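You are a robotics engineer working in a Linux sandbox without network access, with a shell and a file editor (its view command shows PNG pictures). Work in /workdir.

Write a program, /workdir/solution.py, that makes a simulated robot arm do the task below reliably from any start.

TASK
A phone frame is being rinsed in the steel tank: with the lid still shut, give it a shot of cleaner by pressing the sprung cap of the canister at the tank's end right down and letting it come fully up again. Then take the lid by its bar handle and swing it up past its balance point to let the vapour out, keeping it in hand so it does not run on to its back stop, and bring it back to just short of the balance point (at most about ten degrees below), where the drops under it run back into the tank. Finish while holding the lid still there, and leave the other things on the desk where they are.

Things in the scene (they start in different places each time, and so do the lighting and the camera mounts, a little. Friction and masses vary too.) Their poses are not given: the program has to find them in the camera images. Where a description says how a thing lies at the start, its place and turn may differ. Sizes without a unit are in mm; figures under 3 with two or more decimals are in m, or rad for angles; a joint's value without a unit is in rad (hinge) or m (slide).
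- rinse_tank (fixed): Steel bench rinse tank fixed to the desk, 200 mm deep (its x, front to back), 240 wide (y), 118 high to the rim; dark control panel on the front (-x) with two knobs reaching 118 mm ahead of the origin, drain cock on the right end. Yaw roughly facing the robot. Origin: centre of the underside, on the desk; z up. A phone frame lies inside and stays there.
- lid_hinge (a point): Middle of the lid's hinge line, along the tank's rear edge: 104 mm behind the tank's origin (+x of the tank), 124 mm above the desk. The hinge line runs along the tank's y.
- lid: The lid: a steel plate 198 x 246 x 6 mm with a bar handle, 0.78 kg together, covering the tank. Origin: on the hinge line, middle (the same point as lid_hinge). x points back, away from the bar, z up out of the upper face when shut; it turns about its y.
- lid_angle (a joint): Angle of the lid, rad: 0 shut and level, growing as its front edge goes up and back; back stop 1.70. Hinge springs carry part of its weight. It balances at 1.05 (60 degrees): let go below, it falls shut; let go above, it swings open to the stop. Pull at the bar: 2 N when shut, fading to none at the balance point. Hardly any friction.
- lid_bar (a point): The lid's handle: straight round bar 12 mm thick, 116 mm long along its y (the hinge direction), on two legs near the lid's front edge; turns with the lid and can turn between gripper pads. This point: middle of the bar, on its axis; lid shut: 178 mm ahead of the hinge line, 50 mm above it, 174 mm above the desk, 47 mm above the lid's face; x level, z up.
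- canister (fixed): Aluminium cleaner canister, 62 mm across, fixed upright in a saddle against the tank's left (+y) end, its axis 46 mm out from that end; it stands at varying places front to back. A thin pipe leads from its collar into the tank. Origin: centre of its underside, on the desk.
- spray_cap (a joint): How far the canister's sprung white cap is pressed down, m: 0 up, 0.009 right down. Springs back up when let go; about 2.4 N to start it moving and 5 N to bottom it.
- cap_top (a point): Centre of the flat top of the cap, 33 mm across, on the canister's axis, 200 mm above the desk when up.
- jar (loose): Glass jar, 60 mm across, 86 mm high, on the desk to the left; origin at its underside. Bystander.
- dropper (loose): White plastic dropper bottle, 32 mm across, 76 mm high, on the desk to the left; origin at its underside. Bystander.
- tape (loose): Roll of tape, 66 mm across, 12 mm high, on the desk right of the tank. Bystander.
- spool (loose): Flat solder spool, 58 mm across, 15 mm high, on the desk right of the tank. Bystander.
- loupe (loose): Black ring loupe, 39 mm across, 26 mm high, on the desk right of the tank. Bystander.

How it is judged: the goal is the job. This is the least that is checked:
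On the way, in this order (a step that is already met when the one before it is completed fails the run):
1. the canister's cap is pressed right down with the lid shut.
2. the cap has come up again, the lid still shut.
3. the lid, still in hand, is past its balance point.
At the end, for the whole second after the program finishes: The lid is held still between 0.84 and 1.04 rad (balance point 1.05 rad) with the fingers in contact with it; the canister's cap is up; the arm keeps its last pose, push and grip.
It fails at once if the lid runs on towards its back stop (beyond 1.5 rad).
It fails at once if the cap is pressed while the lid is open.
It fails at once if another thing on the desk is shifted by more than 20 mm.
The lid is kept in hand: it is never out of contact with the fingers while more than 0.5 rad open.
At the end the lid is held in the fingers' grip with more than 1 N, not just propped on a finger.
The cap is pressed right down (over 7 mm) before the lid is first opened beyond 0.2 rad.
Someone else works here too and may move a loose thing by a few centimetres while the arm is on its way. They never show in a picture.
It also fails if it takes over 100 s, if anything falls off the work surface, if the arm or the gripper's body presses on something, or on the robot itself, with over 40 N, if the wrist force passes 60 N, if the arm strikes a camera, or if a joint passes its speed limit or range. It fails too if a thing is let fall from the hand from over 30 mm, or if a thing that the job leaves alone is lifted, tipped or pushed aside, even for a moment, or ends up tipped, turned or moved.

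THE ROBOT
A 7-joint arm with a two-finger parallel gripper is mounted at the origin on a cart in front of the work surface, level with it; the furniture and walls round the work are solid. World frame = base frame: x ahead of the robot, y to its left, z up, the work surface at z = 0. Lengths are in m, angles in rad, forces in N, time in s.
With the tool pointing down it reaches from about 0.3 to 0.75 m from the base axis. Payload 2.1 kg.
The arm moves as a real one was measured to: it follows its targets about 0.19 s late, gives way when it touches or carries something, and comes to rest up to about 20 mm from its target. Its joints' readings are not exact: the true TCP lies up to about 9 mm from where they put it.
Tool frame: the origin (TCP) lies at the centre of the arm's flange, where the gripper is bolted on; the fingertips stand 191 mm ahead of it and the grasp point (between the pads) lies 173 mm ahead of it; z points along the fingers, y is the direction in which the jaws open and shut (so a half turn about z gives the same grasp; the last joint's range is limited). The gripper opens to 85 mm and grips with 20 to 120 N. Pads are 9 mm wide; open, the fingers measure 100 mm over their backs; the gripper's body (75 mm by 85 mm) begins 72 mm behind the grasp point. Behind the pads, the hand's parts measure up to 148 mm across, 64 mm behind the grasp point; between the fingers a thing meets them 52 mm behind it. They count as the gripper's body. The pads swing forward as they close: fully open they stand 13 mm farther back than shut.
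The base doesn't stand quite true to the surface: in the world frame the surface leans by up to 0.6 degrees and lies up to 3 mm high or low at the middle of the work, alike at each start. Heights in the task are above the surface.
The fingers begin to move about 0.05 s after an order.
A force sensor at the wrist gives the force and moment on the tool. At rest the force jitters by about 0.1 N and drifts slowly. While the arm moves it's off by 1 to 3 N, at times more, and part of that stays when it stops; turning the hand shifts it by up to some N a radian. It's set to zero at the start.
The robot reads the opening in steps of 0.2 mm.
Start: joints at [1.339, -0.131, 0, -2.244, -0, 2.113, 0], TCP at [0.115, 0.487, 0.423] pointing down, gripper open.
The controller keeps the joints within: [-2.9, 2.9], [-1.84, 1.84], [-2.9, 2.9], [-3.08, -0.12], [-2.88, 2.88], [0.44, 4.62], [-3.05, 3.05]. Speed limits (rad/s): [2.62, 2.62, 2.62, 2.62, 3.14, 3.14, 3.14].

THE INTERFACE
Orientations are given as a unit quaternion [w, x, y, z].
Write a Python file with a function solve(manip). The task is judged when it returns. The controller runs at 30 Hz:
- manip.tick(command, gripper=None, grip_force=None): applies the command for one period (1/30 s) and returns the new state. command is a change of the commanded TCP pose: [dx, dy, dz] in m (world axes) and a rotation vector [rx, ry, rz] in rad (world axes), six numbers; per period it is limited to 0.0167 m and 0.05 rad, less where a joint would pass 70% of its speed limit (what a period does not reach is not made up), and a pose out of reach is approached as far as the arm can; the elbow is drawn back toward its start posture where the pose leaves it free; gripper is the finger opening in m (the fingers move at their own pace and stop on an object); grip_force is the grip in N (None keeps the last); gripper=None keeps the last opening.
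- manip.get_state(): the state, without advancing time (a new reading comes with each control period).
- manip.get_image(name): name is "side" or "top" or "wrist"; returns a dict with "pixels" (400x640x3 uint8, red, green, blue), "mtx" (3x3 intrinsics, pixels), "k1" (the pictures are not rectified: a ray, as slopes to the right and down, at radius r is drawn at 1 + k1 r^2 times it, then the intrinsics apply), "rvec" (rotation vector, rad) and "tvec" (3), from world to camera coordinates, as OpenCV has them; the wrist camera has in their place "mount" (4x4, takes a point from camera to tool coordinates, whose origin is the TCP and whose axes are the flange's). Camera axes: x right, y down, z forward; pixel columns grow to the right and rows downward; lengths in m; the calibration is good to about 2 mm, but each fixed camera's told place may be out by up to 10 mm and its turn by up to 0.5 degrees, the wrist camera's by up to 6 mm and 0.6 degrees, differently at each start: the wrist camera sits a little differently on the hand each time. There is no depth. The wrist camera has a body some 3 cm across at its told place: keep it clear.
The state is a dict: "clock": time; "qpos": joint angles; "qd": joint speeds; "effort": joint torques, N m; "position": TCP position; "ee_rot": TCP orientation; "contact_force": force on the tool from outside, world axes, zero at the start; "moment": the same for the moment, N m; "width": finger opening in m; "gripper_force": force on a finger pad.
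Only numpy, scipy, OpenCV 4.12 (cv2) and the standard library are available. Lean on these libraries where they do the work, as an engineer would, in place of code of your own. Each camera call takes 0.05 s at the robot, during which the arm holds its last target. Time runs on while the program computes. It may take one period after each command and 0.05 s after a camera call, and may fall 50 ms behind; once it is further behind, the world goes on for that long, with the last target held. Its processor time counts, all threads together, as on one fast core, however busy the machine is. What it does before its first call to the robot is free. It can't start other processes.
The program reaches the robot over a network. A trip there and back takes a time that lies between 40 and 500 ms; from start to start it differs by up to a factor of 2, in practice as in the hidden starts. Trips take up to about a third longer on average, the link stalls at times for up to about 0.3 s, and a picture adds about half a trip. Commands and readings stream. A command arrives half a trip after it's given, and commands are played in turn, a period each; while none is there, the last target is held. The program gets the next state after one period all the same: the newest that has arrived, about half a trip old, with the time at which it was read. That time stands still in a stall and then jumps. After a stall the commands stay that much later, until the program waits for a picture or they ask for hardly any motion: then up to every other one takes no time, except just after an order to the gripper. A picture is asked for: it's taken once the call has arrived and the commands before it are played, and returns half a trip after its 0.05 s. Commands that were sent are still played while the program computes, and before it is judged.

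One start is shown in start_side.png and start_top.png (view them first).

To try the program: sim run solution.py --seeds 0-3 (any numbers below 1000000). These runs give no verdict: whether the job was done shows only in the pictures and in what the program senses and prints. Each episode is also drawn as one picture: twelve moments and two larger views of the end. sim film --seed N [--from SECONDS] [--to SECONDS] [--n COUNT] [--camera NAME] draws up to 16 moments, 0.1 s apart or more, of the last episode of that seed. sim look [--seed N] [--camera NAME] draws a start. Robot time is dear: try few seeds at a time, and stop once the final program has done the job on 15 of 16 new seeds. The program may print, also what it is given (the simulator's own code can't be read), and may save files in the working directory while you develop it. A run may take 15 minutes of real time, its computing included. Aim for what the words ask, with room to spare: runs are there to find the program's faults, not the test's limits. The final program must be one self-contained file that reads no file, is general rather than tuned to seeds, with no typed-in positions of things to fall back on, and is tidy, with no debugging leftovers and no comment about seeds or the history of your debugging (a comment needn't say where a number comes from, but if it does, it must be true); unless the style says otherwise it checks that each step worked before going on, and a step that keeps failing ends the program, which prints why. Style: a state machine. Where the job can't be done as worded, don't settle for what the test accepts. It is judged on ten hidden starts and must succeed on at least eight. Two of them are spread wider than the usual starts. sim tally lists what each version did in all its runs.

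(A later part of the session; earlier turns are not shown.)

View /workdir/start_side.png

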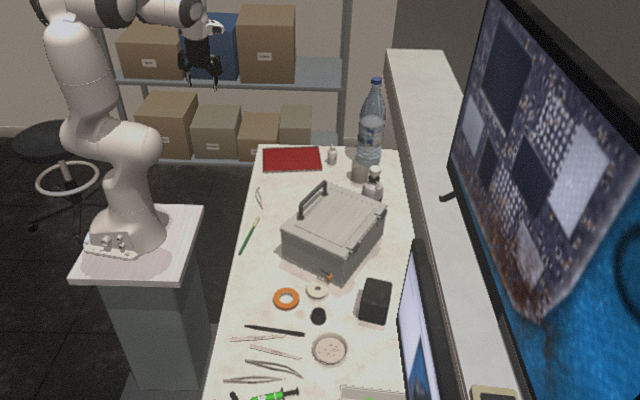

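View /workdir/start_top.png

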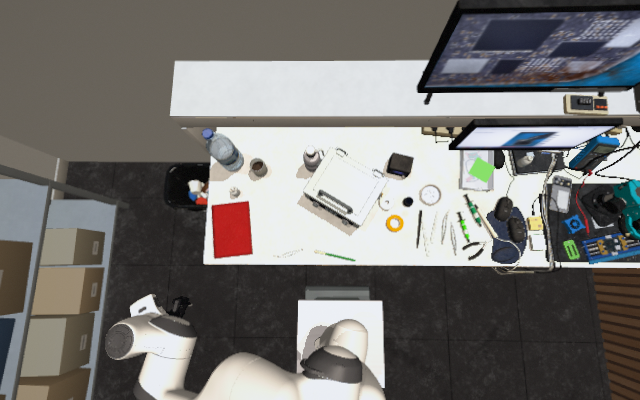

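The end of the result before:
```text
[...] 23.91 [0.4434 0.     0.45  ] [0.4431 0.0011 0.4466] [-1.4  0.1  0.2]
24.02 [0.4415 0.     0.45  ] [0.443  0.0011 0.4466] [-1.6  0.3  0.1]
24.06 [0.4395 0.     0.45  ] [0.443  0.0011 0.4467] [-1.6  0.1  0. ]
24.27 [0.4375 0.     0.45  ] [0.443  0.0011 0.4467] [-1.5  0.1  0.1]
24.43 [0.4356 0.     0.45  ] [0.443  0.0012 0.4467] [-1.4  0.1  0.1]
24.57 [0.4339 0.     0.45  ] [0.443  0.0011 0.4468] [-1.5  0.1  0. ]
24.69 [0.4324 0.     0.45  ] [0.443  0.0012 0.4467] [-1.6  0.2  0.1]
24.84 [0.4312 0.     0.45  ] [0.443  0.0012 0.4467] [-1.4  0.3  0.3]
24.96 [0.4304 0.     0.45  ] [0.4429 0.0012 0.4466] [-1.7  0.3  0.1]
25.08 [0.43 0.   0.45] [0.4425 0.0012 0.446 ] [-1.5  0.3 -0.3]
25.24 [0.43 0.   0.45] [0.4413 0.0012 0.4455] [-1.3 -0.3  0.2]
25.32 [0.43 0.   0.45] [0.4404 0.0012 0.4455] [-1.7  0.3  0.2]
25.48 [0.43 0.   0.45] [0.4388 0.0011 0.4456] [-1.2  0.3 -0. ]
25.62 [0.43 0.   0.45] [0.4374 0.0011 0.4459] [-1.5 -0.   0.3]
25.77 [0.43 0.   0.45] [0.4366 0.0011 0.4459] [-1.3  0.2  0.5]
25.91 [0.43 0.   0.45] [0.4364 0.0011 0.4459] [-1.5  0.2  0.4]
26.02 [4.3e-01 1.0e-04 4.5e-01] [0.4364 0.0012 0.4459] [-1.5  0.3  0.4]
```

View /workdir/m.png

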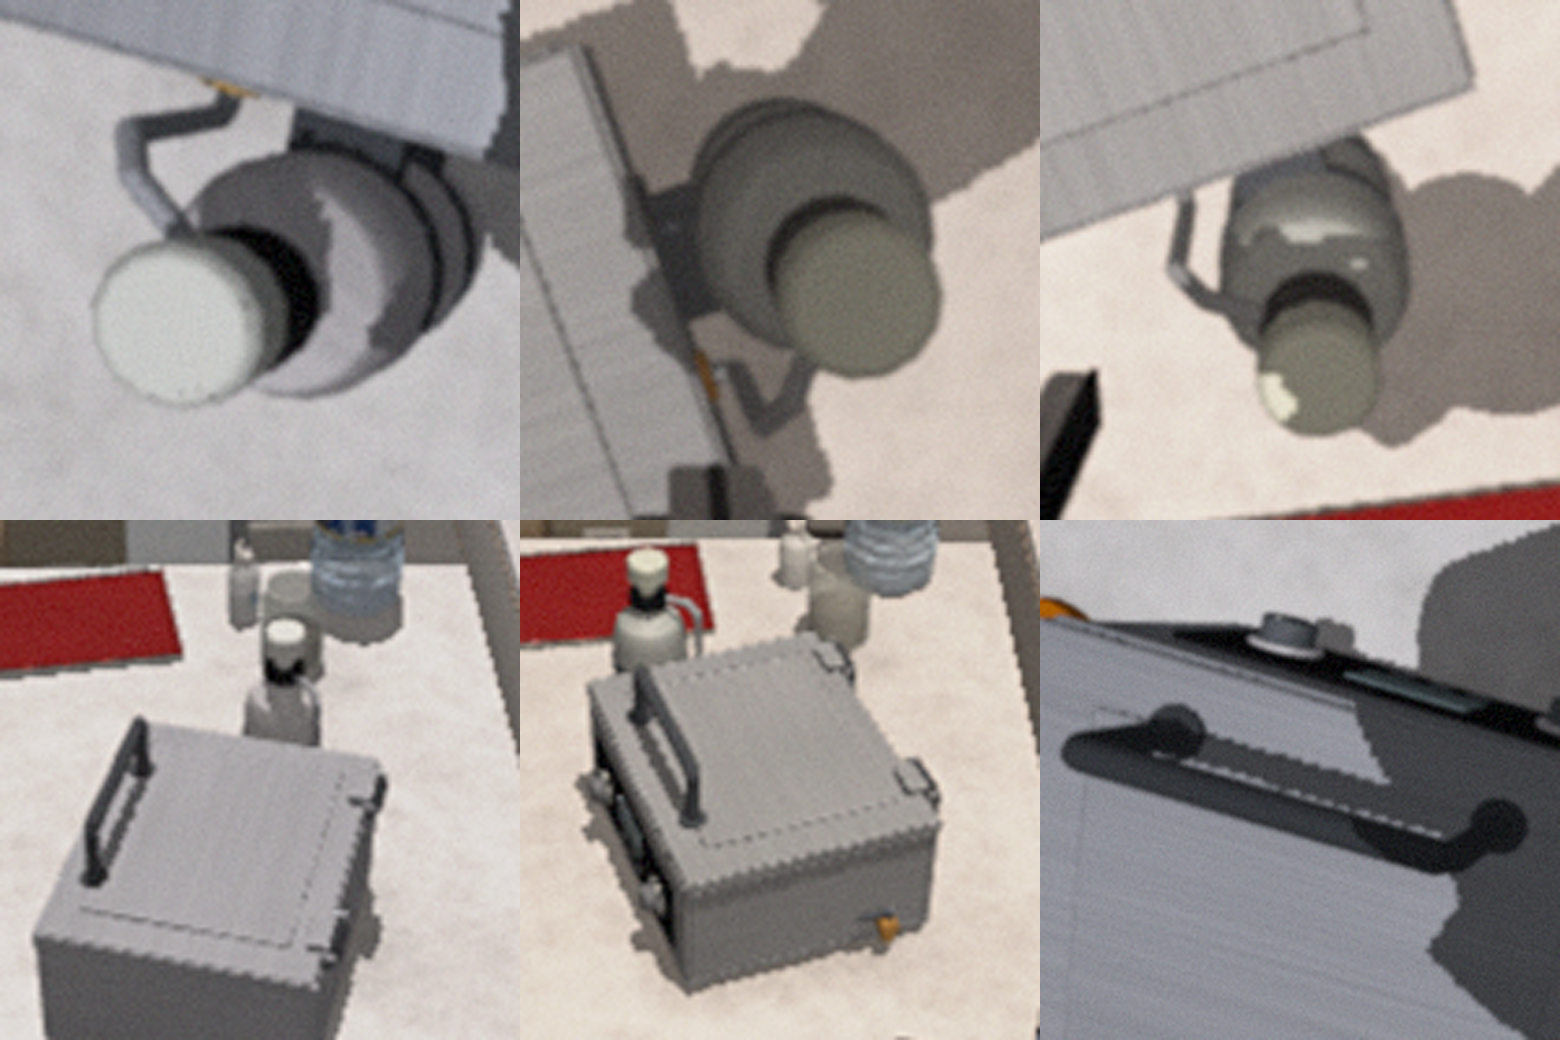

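```bash
cd /workdir; cat > vis.py <<'E'
import cv2
import numpy as np
from scipy.ndimage import map_coordinates
from scipy.optimize import least_squares
from scipy.spatial.transform import Rotation

# Tank frame: origin under the tank's centre, x towards the hinge, z up.
HINGE = np.array([0.104, 0.0, 0.124])
BAR = HINGE + [-0.178, 0.0, 0.050]
BAR_RADIUS, BAR_HALF = 0.006, 0.058
LID_FRONT, LID_BACK, LID_HALF, LID_TOP = -0.100, 0.098, 0.123, 0.127
CAN_Y, CAN_RADIUS, CAN_SHOULDER = 0.166, 0.031, 0.130
CAP_RADIUS, CAP_TOP, CAP_SKIRT, CAP_STROKE = 0.0165, 0.200, 0.182, 0.009

FINGERTIP, GRASP_POINT = 0.191, 0.173
X, Y, Z = np.eye(3)


def transform(rotation, translation):
    matrix = np.eye(4)
    matrix[:3, :3], matrix[:3, 3] = rotation.as_matrix(), translation
    return matrix


def apply(matrix, points):
    return points @ matrix[:3, :3].T + matrix[:3, 3]


def tank_frame(pose):
    """Tank-to-world transform of a pose (x, y, z, yaw)."""
    return transform(Rotation.from_rotvec(pose[3] * Z), pose[:3])


def tool_frame(state):
    return transform(Rotation.from_quat(state["ee_rot"], scalar_first=True), state["position"])


class View:
    """A picture with its camera model. Log brightness makes edges alike in light and shade."""

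    def __init__(self, image, state=None):
        self.mtx, self.dist = image["mtx"], np.array([image["k1"], 0.0, 0.0, 0.0])
        self.pixels = image["pixels"]
        grey = cv2.cvtColor(image["pixels"], cv2.COLOR_RGB2GRAY).astype(np.float32)
        self.log = np.log(cv2.GaussianBlur(grey, (0, 0), 0.8) + 12)
        self.last_row = grey.shape[0] - 1
        if "mount" in image:
            self.pose = tool_frame(state) @ image["mount"]
            just_above_fingers = apply(tool_frame(state), np.array([[-0.012, 0.0, FINGERTIP]]))
            self.last_row = int(self.project(just_above_fingers, self.pose)[0, 1])
        else:
            self.pose = np.linalg.inv(transform(Rotation.from_rotvec(image["rvec"]), image["tvec"]))

    def project(self, points, camera):
        """Pixels of points, for a camera pose given in the points' frame."""
        local = apply(np.linalg.inv(camera), points)
        return cv2.projectPoints(local, np.zeros(3), np.zeros(3), self.mtx, self.dist)[0][:, 0]

    def sees(self, pixels, margin):
        limit = np.array([self.log.shape[1], self.last_row]) - margin
        return np.all((pixels > margin) & (pixels < limit), axis=1)

    def rectify(self, frame, height, half, step):
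        """The picture laid on a level plane of `frame`: columns along its x, rows along its y."""
        grid = np.array([[step, 0, -half * step], [0, step, -half * step], [0, 0, height], [0, 0, 1]])
        to_camera = (np.linalg.inv(self.pose) @ frame @ grid)[:3]
        maps = cv2.initUndistortRectifyMap(self.mtx, self.dist, np.linalg.inv(to_camera), np.eye(3),
                                           (2 * half + 1,) * 2, cv2.CV_32FC1)
        return cv2.remap(self.log[:self.last_row], *maps, cv2.INTER_LINEAR, borderValue=np.nan)


def tank_likeness(view, frame, half, step):
    """For each shift of `frame` on a grid, how well the picture shows the dark bar and the lid's edges."""
    def cells(length):
        return int(round(length / step))

    def along(evidence, centre, size):
        mean = cv2.blur(np.nan_to_num(evidence), tuple(2 * cells(s / 2) + 1 for s in size))
        return np.roll(mean, (-cells(centre[1]), -cells(centre[0])), (0, 1))

    plane = view.rectify(frame, BAR[2], half, step)
    flank = cells(2 * BAR_RADIUS)
    ridge = np.minimum(np.roll(plane, flank, 1), np.roll(plane, -flank, 1)) - plane
    score = along(np.clip(ridge / 0.35, -0.3, 1), BAR, (0, 2 * BAR_HALF))

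    slope_y, slope_x = np.abs(np.gradient(view.rectify(frame, LID_TOP, half, step)))
    across_x = np.clip((slope_x - slope_y) / 0.06, 0, 1)
    across_y = np.clip((slope_y - slope_x) / 0.06, 0, 1)
    for x in (LID_FRONT, LID_BACK):
        score += along(across_x, (x, 0), (step, 2 * LID_HALF)) / 4
    for y in (-LID_HALF, LID_HALF):
        score += along(across_y, (0, y), (LID_BACK - LID_FRONT, step)) / 4
    return score / 2


def search_tank(views, centre, reach, yaws, slack, step=0.003):
    """Best tank pose within `reach` of `centre`, and its score; the views may disagree by `slack`."""
    near = int(reach / step)
    half = near + int((LID_HALF + 0.02) / step)
    window = np.s_[half - near:half + near + 1]
    spread = np.ones((2 * int(slack / step) + 1,) * 2, np.uint8)
    found = []
    for yaw in yaws:
        frame = tank_frame([*centre, 0.0, yaw])
        maps = [cv2.dilate(tank_likeness(view, frame, half, step), spread) for view in views]
        score = cv2.blur(np.mean(maps, axis=0), spread.shape)[window, window]
        _, best, _, cell = cv2.minMaxLoc(score)
        shift = np.append((np.array(cell) - near) * step, 0.0)
        found.append((best, np.append(apply(frame, shift), yaw)))
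    best, pose = max(found, key=lambda item: item[0])
    return pose, best


def segment(start, end, count):
    """Outline samples: rows of point and tangent."""
    points = np.linspace(start, end, count)
    tangent = (points[-1] - points[0]) / np.linalg.norm(points[-1] - points[0])
    return np.hstack([points, np.tile(tangent, (count, 1))])


def arc(centre, radius, angles):
    outward = np.column_stack([np.cos(angles), np.sin(angles), np.zeros(len(angles))])
    return np.hstack([centre + radius * outward, np.cross(Z, outward)])


def lid_outline(eye):
    """The lid's edges and the bar's silhouette as seen from `eye`, in the tank frame."""
    inset = 0.008
    parts = [segment([x, inset - LID_HALF, LID_TOP], [x, LID_HALF - inset, LID_TOP], 24)
             for x in (LID_FRONT, LID_BACK)]
    parts += [segment([LID_FRONT + inset, y, LID_TOP], [LID_BACK - inset, y, LID_TOP], 24)
              for y in (-LID_HALF, LID_HALF)]
    side = np.cross(eye - BAR, Y)
    side *= BAR_RADIUS / np.linalg.norm(side)
    run = (BAR_HALF - inset) * Y
    parts += [segment(BAR + sign * side - run, BAR + sign * side + run, 16) for sign in (-1, 1)]
    return np.vstack(parts)


def cap_outline(eye, can_x):
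    """The cap's silhouette: the far half of its top and the near half of its skirt."""
    axis = np.array([can_x, CAN_Y, 0.0])
    towards = np.arctan2(eye[1] - CAN_Y, eye[0] - can_x)
    return np.vstack([arc(axis + CAP_TOP * Z, CAP_RADIUS, towards + np.pi + np.linspace(-1.6, 1.6, 20)),
                      arc(axis + CAP_SKIRT * Z, CAP_RADIUS, towards + np.linspace(-1.2, 1.2, 14))])


def edge_profiles(view, camera, outline, reach):
    """Outline samples in sight, their pixels and normals, and the edge strength along each normal."""
    pixels = view.project(outline[:, :3], camera)
    tangents = view.project(outline[:, :3] + 1e-4 * outline[:, 3:], camera) - pixels
    normals = tangents[:, ::-1] * [1, -1] / np.linalg.norm(tangents, axis=1, keepdims=True)
    seen = view.sees(pixels, reach + 2)
    pixels, normals = pixels[seen], normals[seen]
    offsets = np.arange(-reach, reach + 0.01, 0.25)
    probes = pixels[:, None] + offsets[:, None] * normals[:, None]

    def slope(direction):
        ahead, behind = (map_coordinates(view.log, (probes + s * direction[:, None]).T[::-1], order=1).T
                         for s in (1, -1))
        return np.abs(ahead - behind) / 2

    strength = slope(normals) - slope(normals[:, ::-1] * [1, -1])
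    return seen, pixels, normals, offsets, np.maximum(strength, 0)


class Scene:
    """Tank pose, the canister's place along it and the wrist camera's mounting error, fitted to edges."""

    def __init__(self, pose):
        self.params = np.r_[pose, np.zeros(7)]
        self.has_cap = False

    @property
    def frame(self):
        return tank_frame(self.params[:4])

    @property
    def yaw(self):
        return self.params[3]

    @property
    def cap(self):
        return np.array([self.params[4], CAN_Y, CAP_TOP])

    @staticmethod
    def camera(view, params):
        """The camera's corrected pose in the tank frame."""
        error = transform(Rotation.from_rotvec(params[8:11]), params[5:8])
        return np.linalg.inv(tank_frame(params[:4])) @ view.pose @ error

    def support(self, views, outline_of):
        """How much of an outline lies on edges, from 0 to 1."""
        evidence = []
        for view in views:
            camera = self.camera(view, self.params)
            strength = edge_profiles(view, camera, outline_of(camera[:3, 3]), 1.5)[-1]
            evidence.extend(np.minimum(strength.max(axis=1) / 0.04, 1))
        return np.sum(evidence) / max(len(evidence), 20)

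    def find_cap(self, views):
        places = np.arange(-0.1, 0.1, 0.0015)
        scores = [self.support(views, lambda eye: cap_outline(eye, x)) for x in places]
        self.params[4], self.has_cap = places[np.argmax(scores)], True
        return np.array(scores)

    def match(self, view, reach):
        """Pairs outline samples with nearby edges; returns their distances as a function of the parameters."""
        camera = self.camera(view, self.params)
        outline = lid_outline(camera[:3, 3])
        lid_count, can_x = len(outline), self.params[4]
        if self.has_cap:
            outline = np.vstack([outline, cap_outline(camera[:3, 3], can_x)])
        seen, pixels, normals, offsets, strength = edge_profiles(view, camera, outline, reach)
        best = np.argmax(strength * np.exp(-0.5 * (offsets / reach) ** 2), axis=1)
        weights = np.minimum(strength[np.arange(len(best)), best] / 0.05, 1)
        edges = pixels + offsets[best, None] * normals
        points, on_cap = outline[seen, :3], np.flatnonzero(seen) >= lid_count

        def distances(params):
            moved = points + np.outer(on_cap, (params[4] - can_x) * X)
            return weights * np.sum((view.project(moved, self.camera(view, params)) - edges) * normals, axis=1)
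        return distances

    def fit(self, views, reaches):
        spread = np.r_[0.006, [0.003] * 3, [0.005] * 3] / 2
        for reach in reaches:
            matches = [self.match(view, reach) for view in views]

            def residuals(params):
                return np.concatenate([m(params) for m in matches] + [params[[2, 5, 6, 7, 8, 9, 10]] / spread])

            self.params = least_squares(residuals, self.params, loss="soft_l1", f_scale=0.7, x_scale=0.003,
                                        ftol=1e-3, max_nfev=12).x
E
cat > t1.py <<'E'
import pickle,glob,time
from vis import *
np.set_printoptions(precision=4,suppress=True,linewidth=150)
def draw(sc,v,k=2):
    im=cv2.resize(v.pixels[:260,:,::-1],None,fx=k,fy=k,interpolation=cv2.INTER_CUBIC)
    cam=sc.camera(v,sc.params); o=np.vstack([lid_outline(cam[:3,3]),cap_outline(cam[:3,3],sc.params[4]),])
    for p in v.project(o[:,:3],cam): cv2.circle(im,tuple(np.round((p+.5)*k-.5).astype(int)),1,(0,0,255),-1)
    return im
if __name__=='__main__':
  for j,f in enumerate(sorted(glob.glob('data/p1*'))):
    D=pickle.load(open(f,'rb')); t=time.time()
    p,s=search_tank([View(D['top']),View(D['side'])],(.52,0),.3,np.radians(np.arange(-60,61,3)),.012); print(p,s,time.time()-t)
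    V=[View(*v) for v in D['v'][1:]]
    p,s=search_tank(V[:1],p[:2],.045,p[3]+np.radians(np.arange(-9,9.1,1)),0,.002); print(p,s,time.time()-t)
    sc=Scene(p); sc.fit(V[:1],(5,3)); print(sc.params)
    sc.fit(V,(10,6,3)); print(sc.params,time.time()-t, sc.support(V,lid_outline))
    s=sc.find_cap(V); print(s.round(2),time.time()-t)
    sc.fit(V,(3,2)); print(sc.params,time.time()-t)
    ims=[draw(sc,v)[:,150:1050] for v in V]; ims.append(ims[0]*0)
    cv2.imwrite(f'm{j}.png',np.vstack([np.hstack(ims[i:i+2]) for i in range(0,6,2)]))
E
python3 t1.py
```

View /workdir/m0.png

View /workdir/m1.png

```text
[ 0.542  -0.0292  0.     -0.3142] 0.8073615431785583 0.4700489044189453
[ 0.5486 -0.0353  0.     -0.2793] 0.7447895407676697 0.5114011764526367
[ 0.5462 -0.0334  0.0094 -0.2887 -2.007  -0.     -0.0001  0.0006 -0.0001  0.0002  0.    ]
[ 0.5452 -0.0268  0.0102 -0.2945 -0.5362  0.0005 -0.0103  0.0005 -0.0405 -0.0015  0.0203] 0.6264996528625488 0.8716841
[0.07 0.06 0.05 0.07 0.07 0.06 0.07 0.06 0.07 0.06 0.06 0.05 0.08 0.08 0.07 0.06 0.06 0.06 0.06 0.07 0.08 0.08 0.07 0.07 0.07 0.06 0.05 0.06 0.08
 0.07 0.06 0.07 0.07 0.07 0.07 0.12 0.15 0.19 0.22 0.22 0.21 0.18 0.16 0.16 0.1  0.09 0.11 0.16 0.17 0.16 0.16 0.18 0.16 0.16 0.19 0.16 0.13 0.09
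 0.09 0.09 0.11 0.14 0.18 0.24 0.24 0.28 0.28 0.32 0.32 0.31 0.4  0.44 0.61 0.67 0.66 0.64 0.58 0.52 0.45 0.44 0.44 0.42 0.35 0.27 0.22 0.19 0.17
 0.15 0.13 0.11 0.08 0.09 0.07 0.06 0.05 0.05 0.07 0.07 0.09 0.16 0.17 0.16 0.13 0.1  0.07 0.07 0.07 0.06 0.06 0.06 0.05 0.06 0.06 0.06 0.06 0.06
 0.06 0.06 0.07 0.06 0.07 0.06 0.08 0.07 0.07 0.06 0.06 0.06 0.06 0.07 0.08 0.07 0.07 0.07] 0.8544979095458984
[ 0.5451 -0.027   0.0092 -0.2939  0.0109 -0.0001 -0.0079  0.0005 -0.0324  0.0006  0.0206] 0.9046850204467773
[0.5526 0.0575 0.     0.3665] 0.7183861136436462 0.29688119888305664
[0.5643 0.0492 0.     0.3665] 0.5700595378875732 0.3354380130767822
[ 0.5648  0.0499  0.01    0.3526 -1.8948 -0.     -0.0001  0.0006 -0.0006 -0.003  -0.0004]
[ 0.563   0.0511  0.0098  0.3211 24.0952  0.0056 -0.0065  0.0005 -0.0231 -0.0097  0.0263] 0.45938873291015625 0.92375004
[0.2  0.2  0.19 0.21 0.23 0.21 0.17 0.18 0.18 0.16 0.14 0.15 0.12 0.11 0.14 0.14 0.13 0.14 0.16 0.18 0.21 0.25 0.34 0.3  0.28 0.31 0.3  0.4  0.45
 0.5  0.55 0.51 0.5  0.42 0.43 0.46 0.41 0.47 0.51 0.64 0.8  0.94 0.95 0.93 0.83 0.66 0.63 0.64 0.57 0.41 0.3  0.22 0.17 0.21 0.14 0.14 0.14 0.13
 0.13 0.13 0.12 0.13 0.13 0.08 0.03 0.05 0.14 0.25 0.21 0.19 0.11 0.   0.   0.   0.   0.   0.   0.   0.   0.   0.   0.   0.   0.   0.   0.   0.
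 0.   0.   0.   0.   0.   0.   0.   0.   0.   0.   0.   0.   0.   0.   0.   0.   0.   0.   0.   0.   0.   0.   0.   0.   0.   0.   0.   0.   0.
 0.   0.   0.   0.   0.   0.   0.   0.   0.   0.   0.   0.   0.   0.   0.   0.   0.   0.  ] 0.6607885360717773
[ 0.5631  0.0503  0.0093  0.3221 -0.0376  0.0057 -0.0071  0.0004 -0.0228 -0.0097  0.0265] 0.7086050510406494
```

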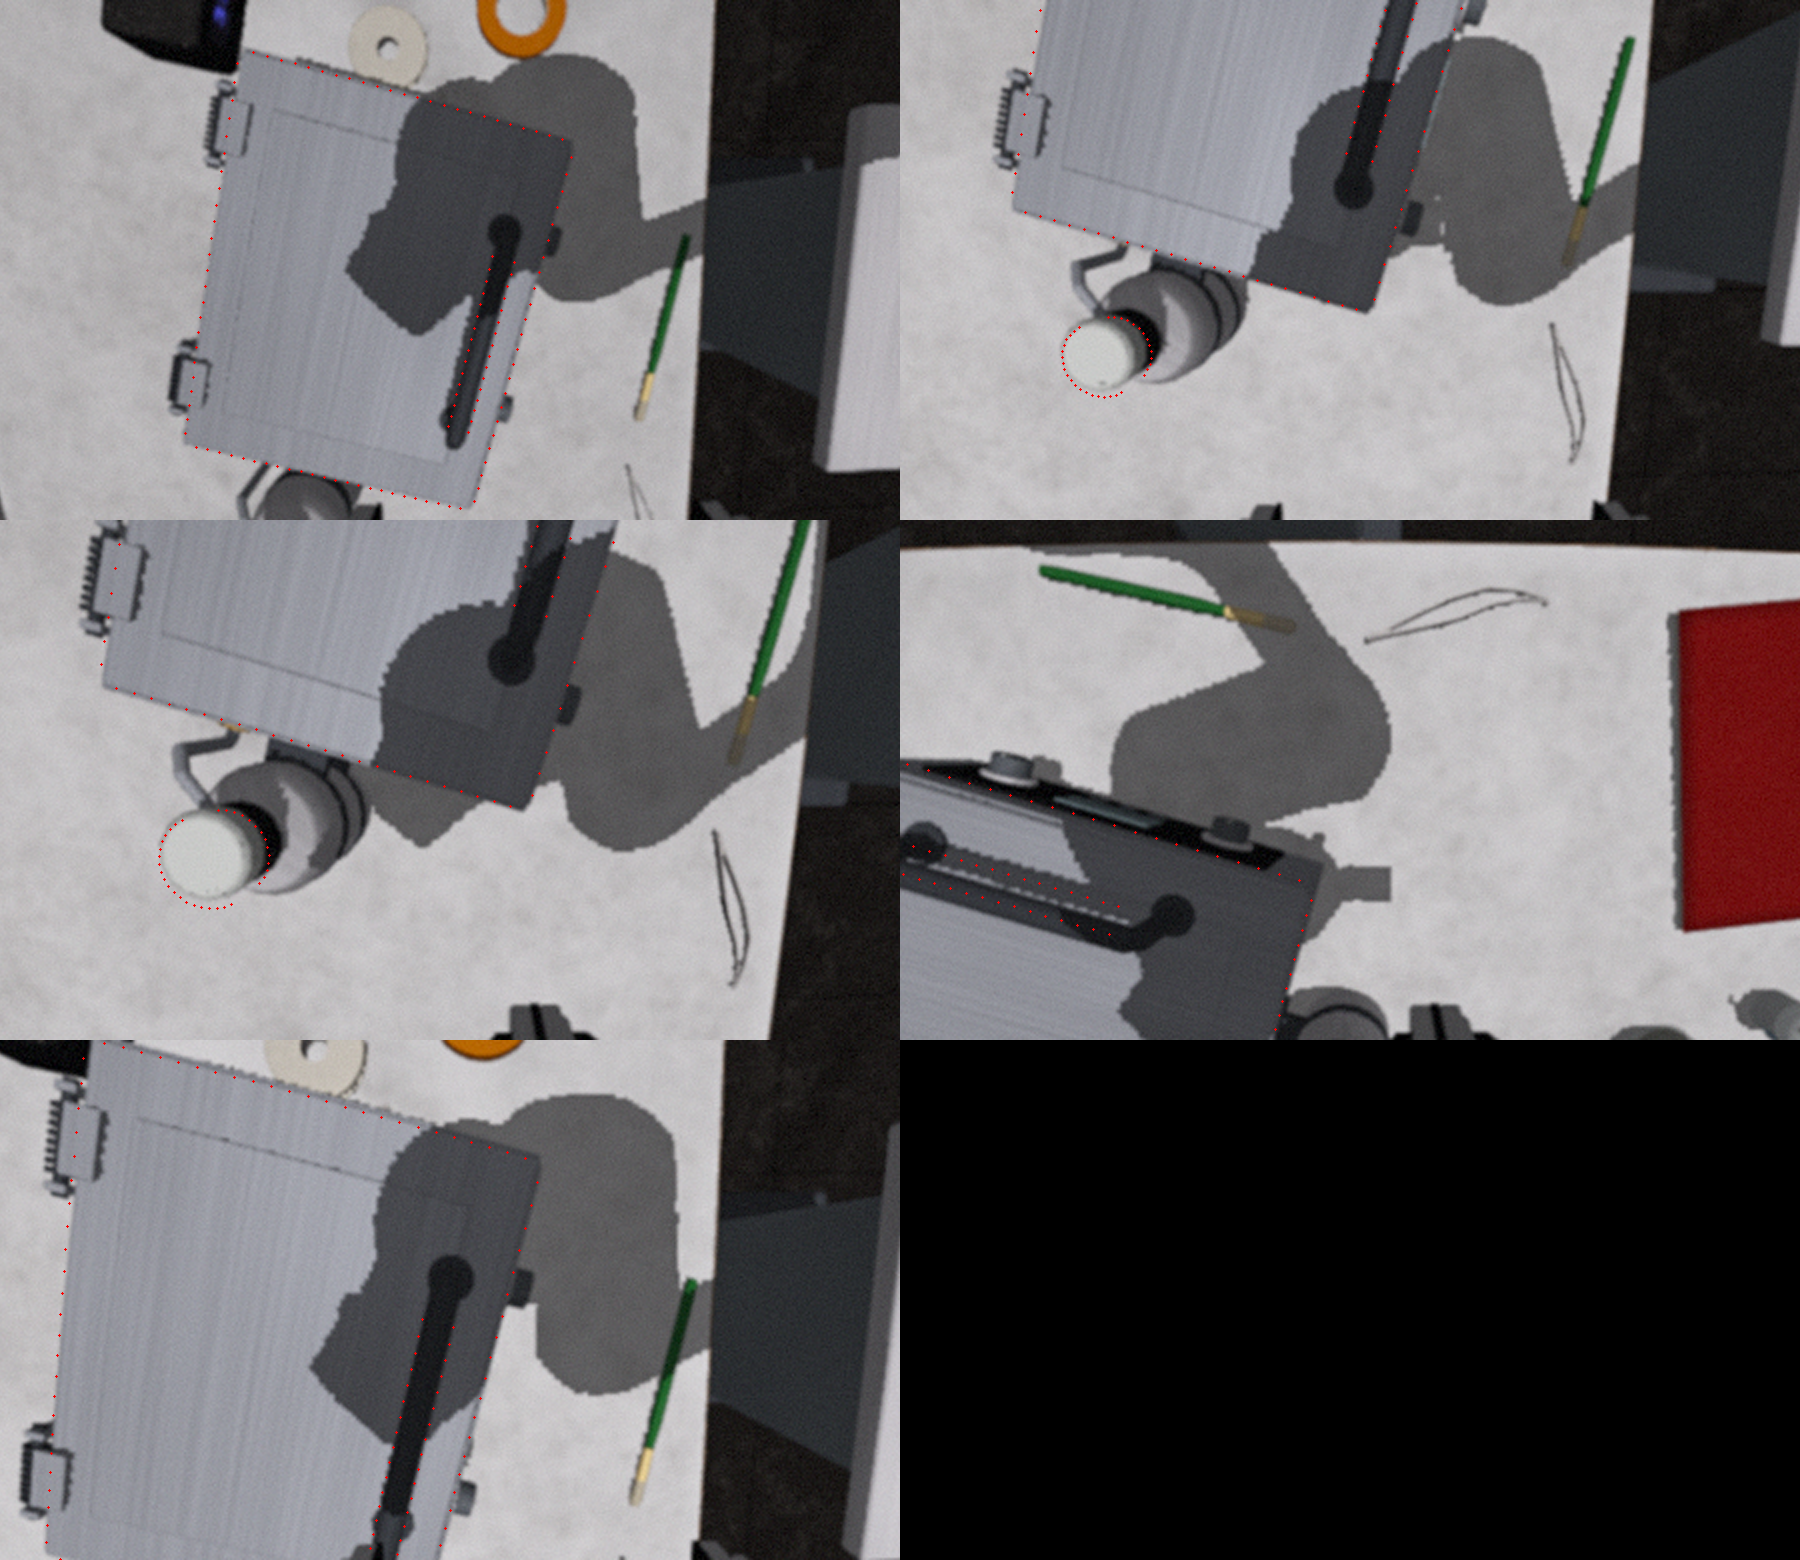

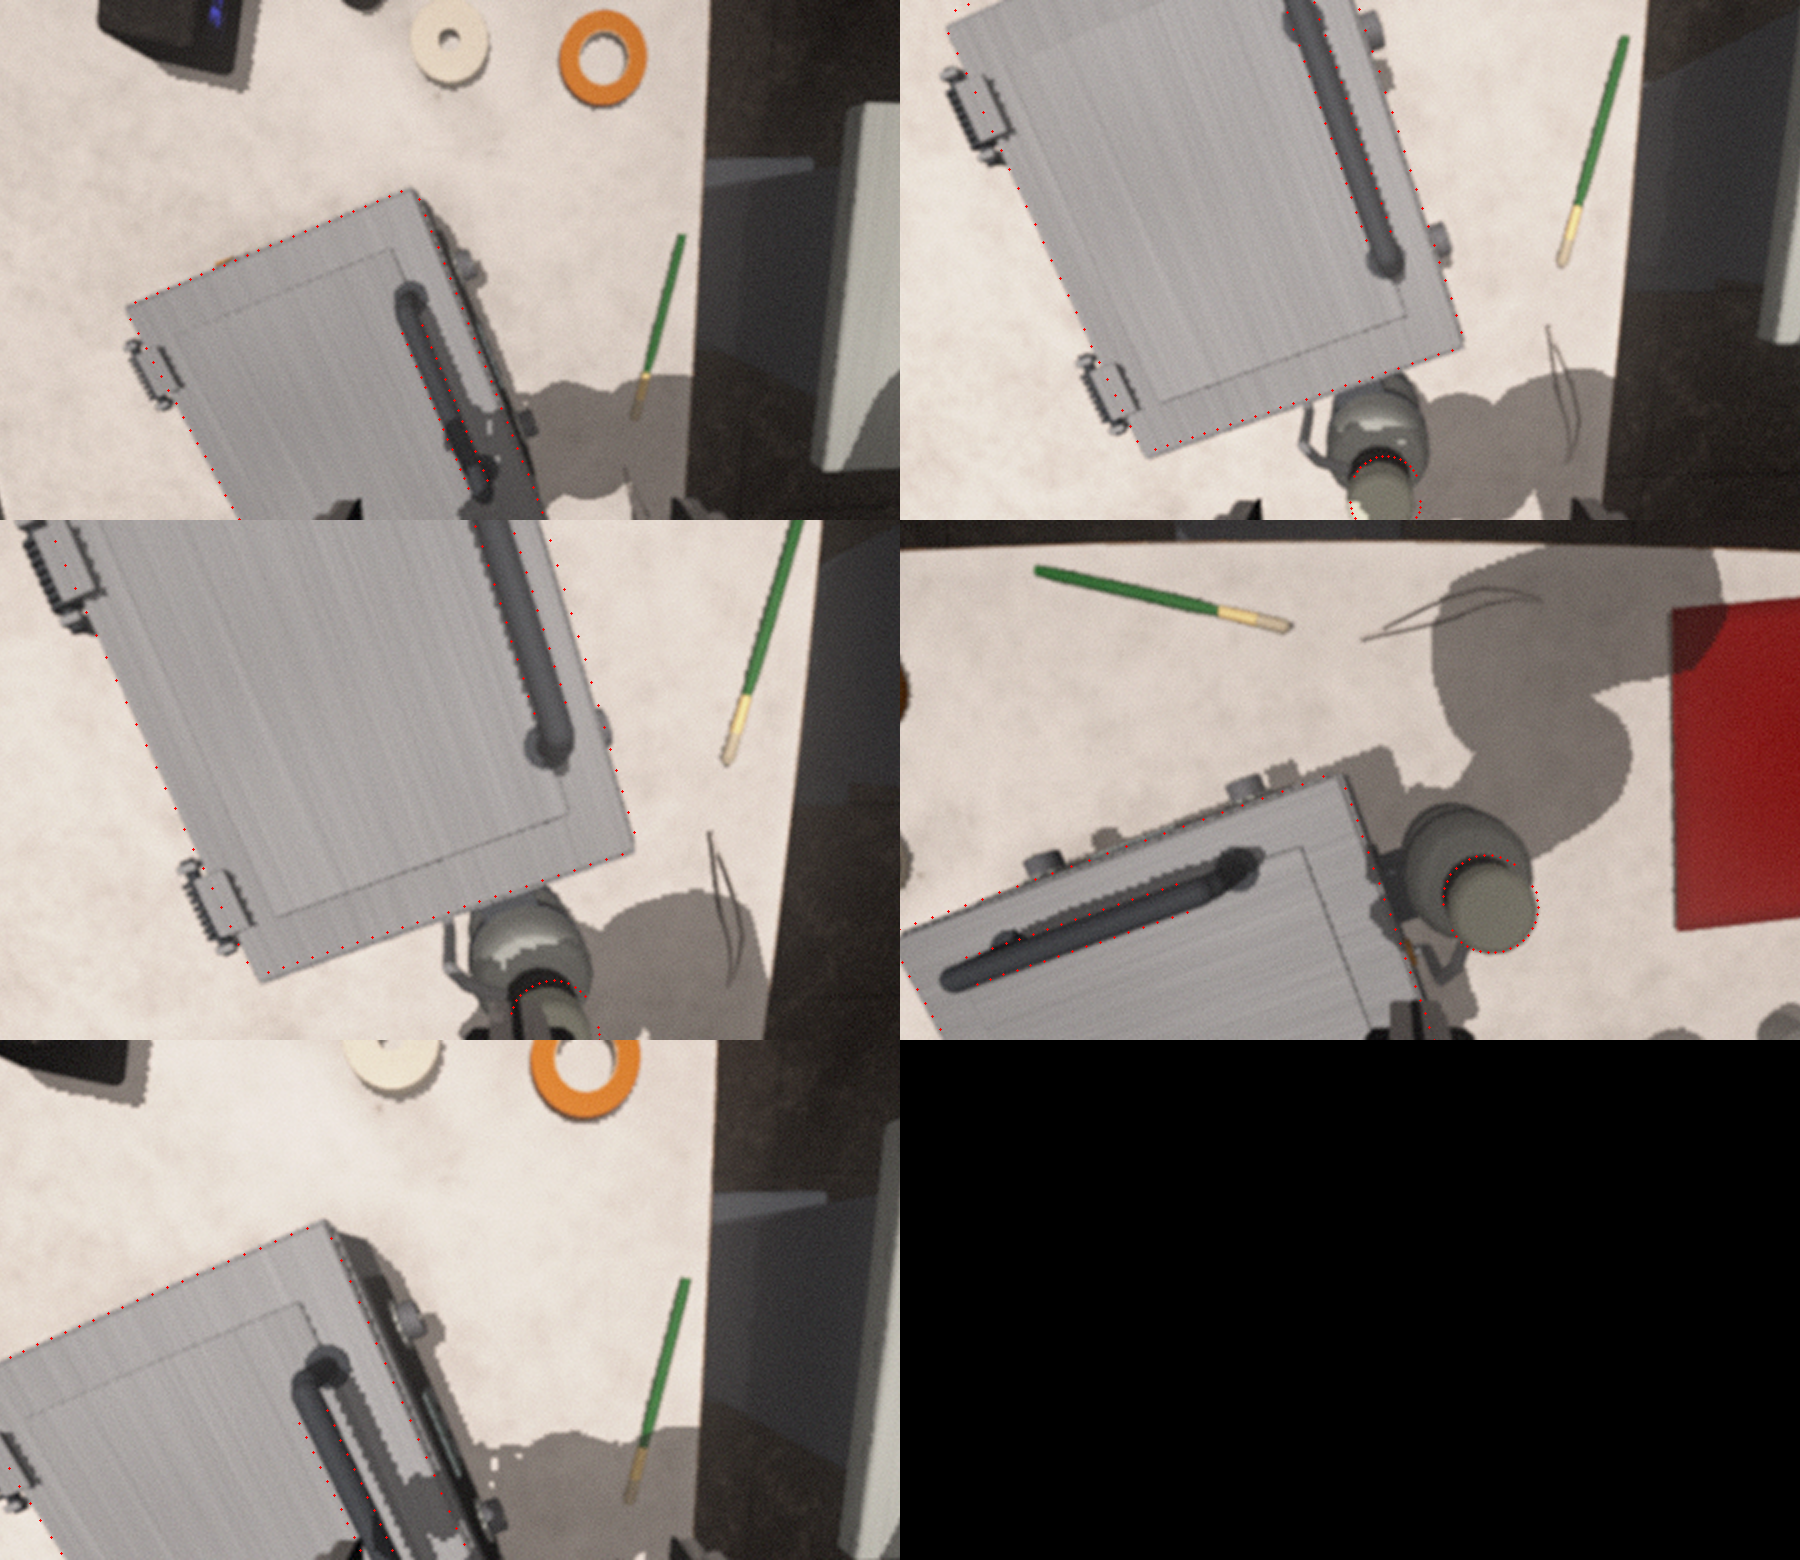

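```bash
cd /workdir; cat > t2.py <<'E'
from t1 import *
import vis
def fk(q):
    a=[0,0,0,.0825,-.0825,0,.088,0];d=[.333,0,.316,0,.384,0,0,.107];al=np.array([0,-1,1,1,-1,1,1,0])*np.pi/2
    T=np.eye(4)
    for i,t in enumerate(list(q)+[0]):
        T=T@transform(Rotation.from_rotvec(al[i]*X),a[i]*X)@transform(Rotation.from_rotvec(t*Z),d[i]*Z)
    return T
if __name__=='__main__':
  for j,f in enumerate(sorted(glob.glob('data/p1*'))):
    D=pickle.load(open(f,'rb')); 
    p0,s=search_tank([View(D['top']),View(D['side'])],(.52,0),.3,np.radians(np.arange(-60,61,3)),.012)
    ims=[]
    for im,st in D['v'][1:]:
        v=View(im,st); E=np.linalg.inv(fk(st['qpos']))@tool_frame(st)
        p,s=search_tank([v],p0[:2],.045,p0[3]+np.radians(np.arange(-9,9.1,1)),0,.002)
        sc=Scene(p); sc.fit([v],(5,3,2,2)); r=sc.match(v,2)(sc.params)
        print(sc.params[:4],sc.params[5:],round(s,2),np.sqrt(np.mean(r**2)).round(2),E[:3,3],Rotation.from_matrix(E[:3,:3]).as_rotvec())
        ims.append(draw(sc,v)[:,150:1050])
    ims.append(ims[0]*0)
    cv2.imwrite(f'm{j}.png',np.vstack([np.hstack(ims[i:i+2]) for i in range(0,6,2)]))
E
python3 t2.py
```

View /workdir/m1.png

```text
[ 0.546  -0.0333  0.0095 -0.2888] [-0.     -0.0001  0.0006 -0.0002  0.0003  0.0001] 0.74 0.73 [ 0. -0.  0.] [ 0.  0. -0.]
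[ 0.5487 -0.0278  0.0131 -0.2655] [-0.     -0.0001  0.0006 -0.0001  0.0007  0.0002] 0.5 0.57 [ 0. -0.  0.] [ 0.  0. -0.]
[ 0.5539 -0.0095 -0.0002 -0.266 ] [ 0.      0.     -0.      0.0001 -0.0005 -0.0001] 0.35 0.39 [ 0. -0.  0.] [ 0.  0. -0.]
[ 0.509  -0.0306 -0.0032 -0.1985] [-0.      0.0001 -0.0005  0.0007  0.0001  0.    ] 0.55 0.74 [-0. -0.  0.] [ 0. -0.  0.]
[ 0.5445 -0.032   0.0002 -0.2755] [-0.     -0.      0.      0.     -0.0025 -0.0004] 0.57 0.44 [ 0. -0.  0.] [ 0.  0. -0.]
[0.5641 0.05   0.0113 0.3534] [-0.     -0.0001  0.0006 -0.0004 -0.0013 -0.0003] 0.57 0.47 [0. 0. 0.] [ 0.  0. -0.]
[0.5672 0.0546 0.0093 0.361 ] [-0.     -0.0001  0.0006 -0.0003  0.0022  0.0004] 0.73 0.55 [ 0. -0.  0.] [ 0.  0. -0.]
[0.5585 0.0823 0.0076 0.3601] [-0.     -0.0001  0.0006  0.      0.0012  0.0003] 0.54 0.59 [ 0. -0.  0.] [ 0.  0. -0.]
[0.5545 0.0748 0.0114 0.3757] [ 0.     -0.0001  0.0006  0.0011 -0.0001 -0.    ] 0.58 1.22 [ 0. -0.  0.] [ 0. -0.  0.]
[ 0.5392  0.0019 -0.0022  0.395 ] [ 0.      0.0001 -0.0004 -0.0001 -0.     -0.    ] 0.44 0.67 [0. 0. 0.] [ 0.  0. -0.]
```

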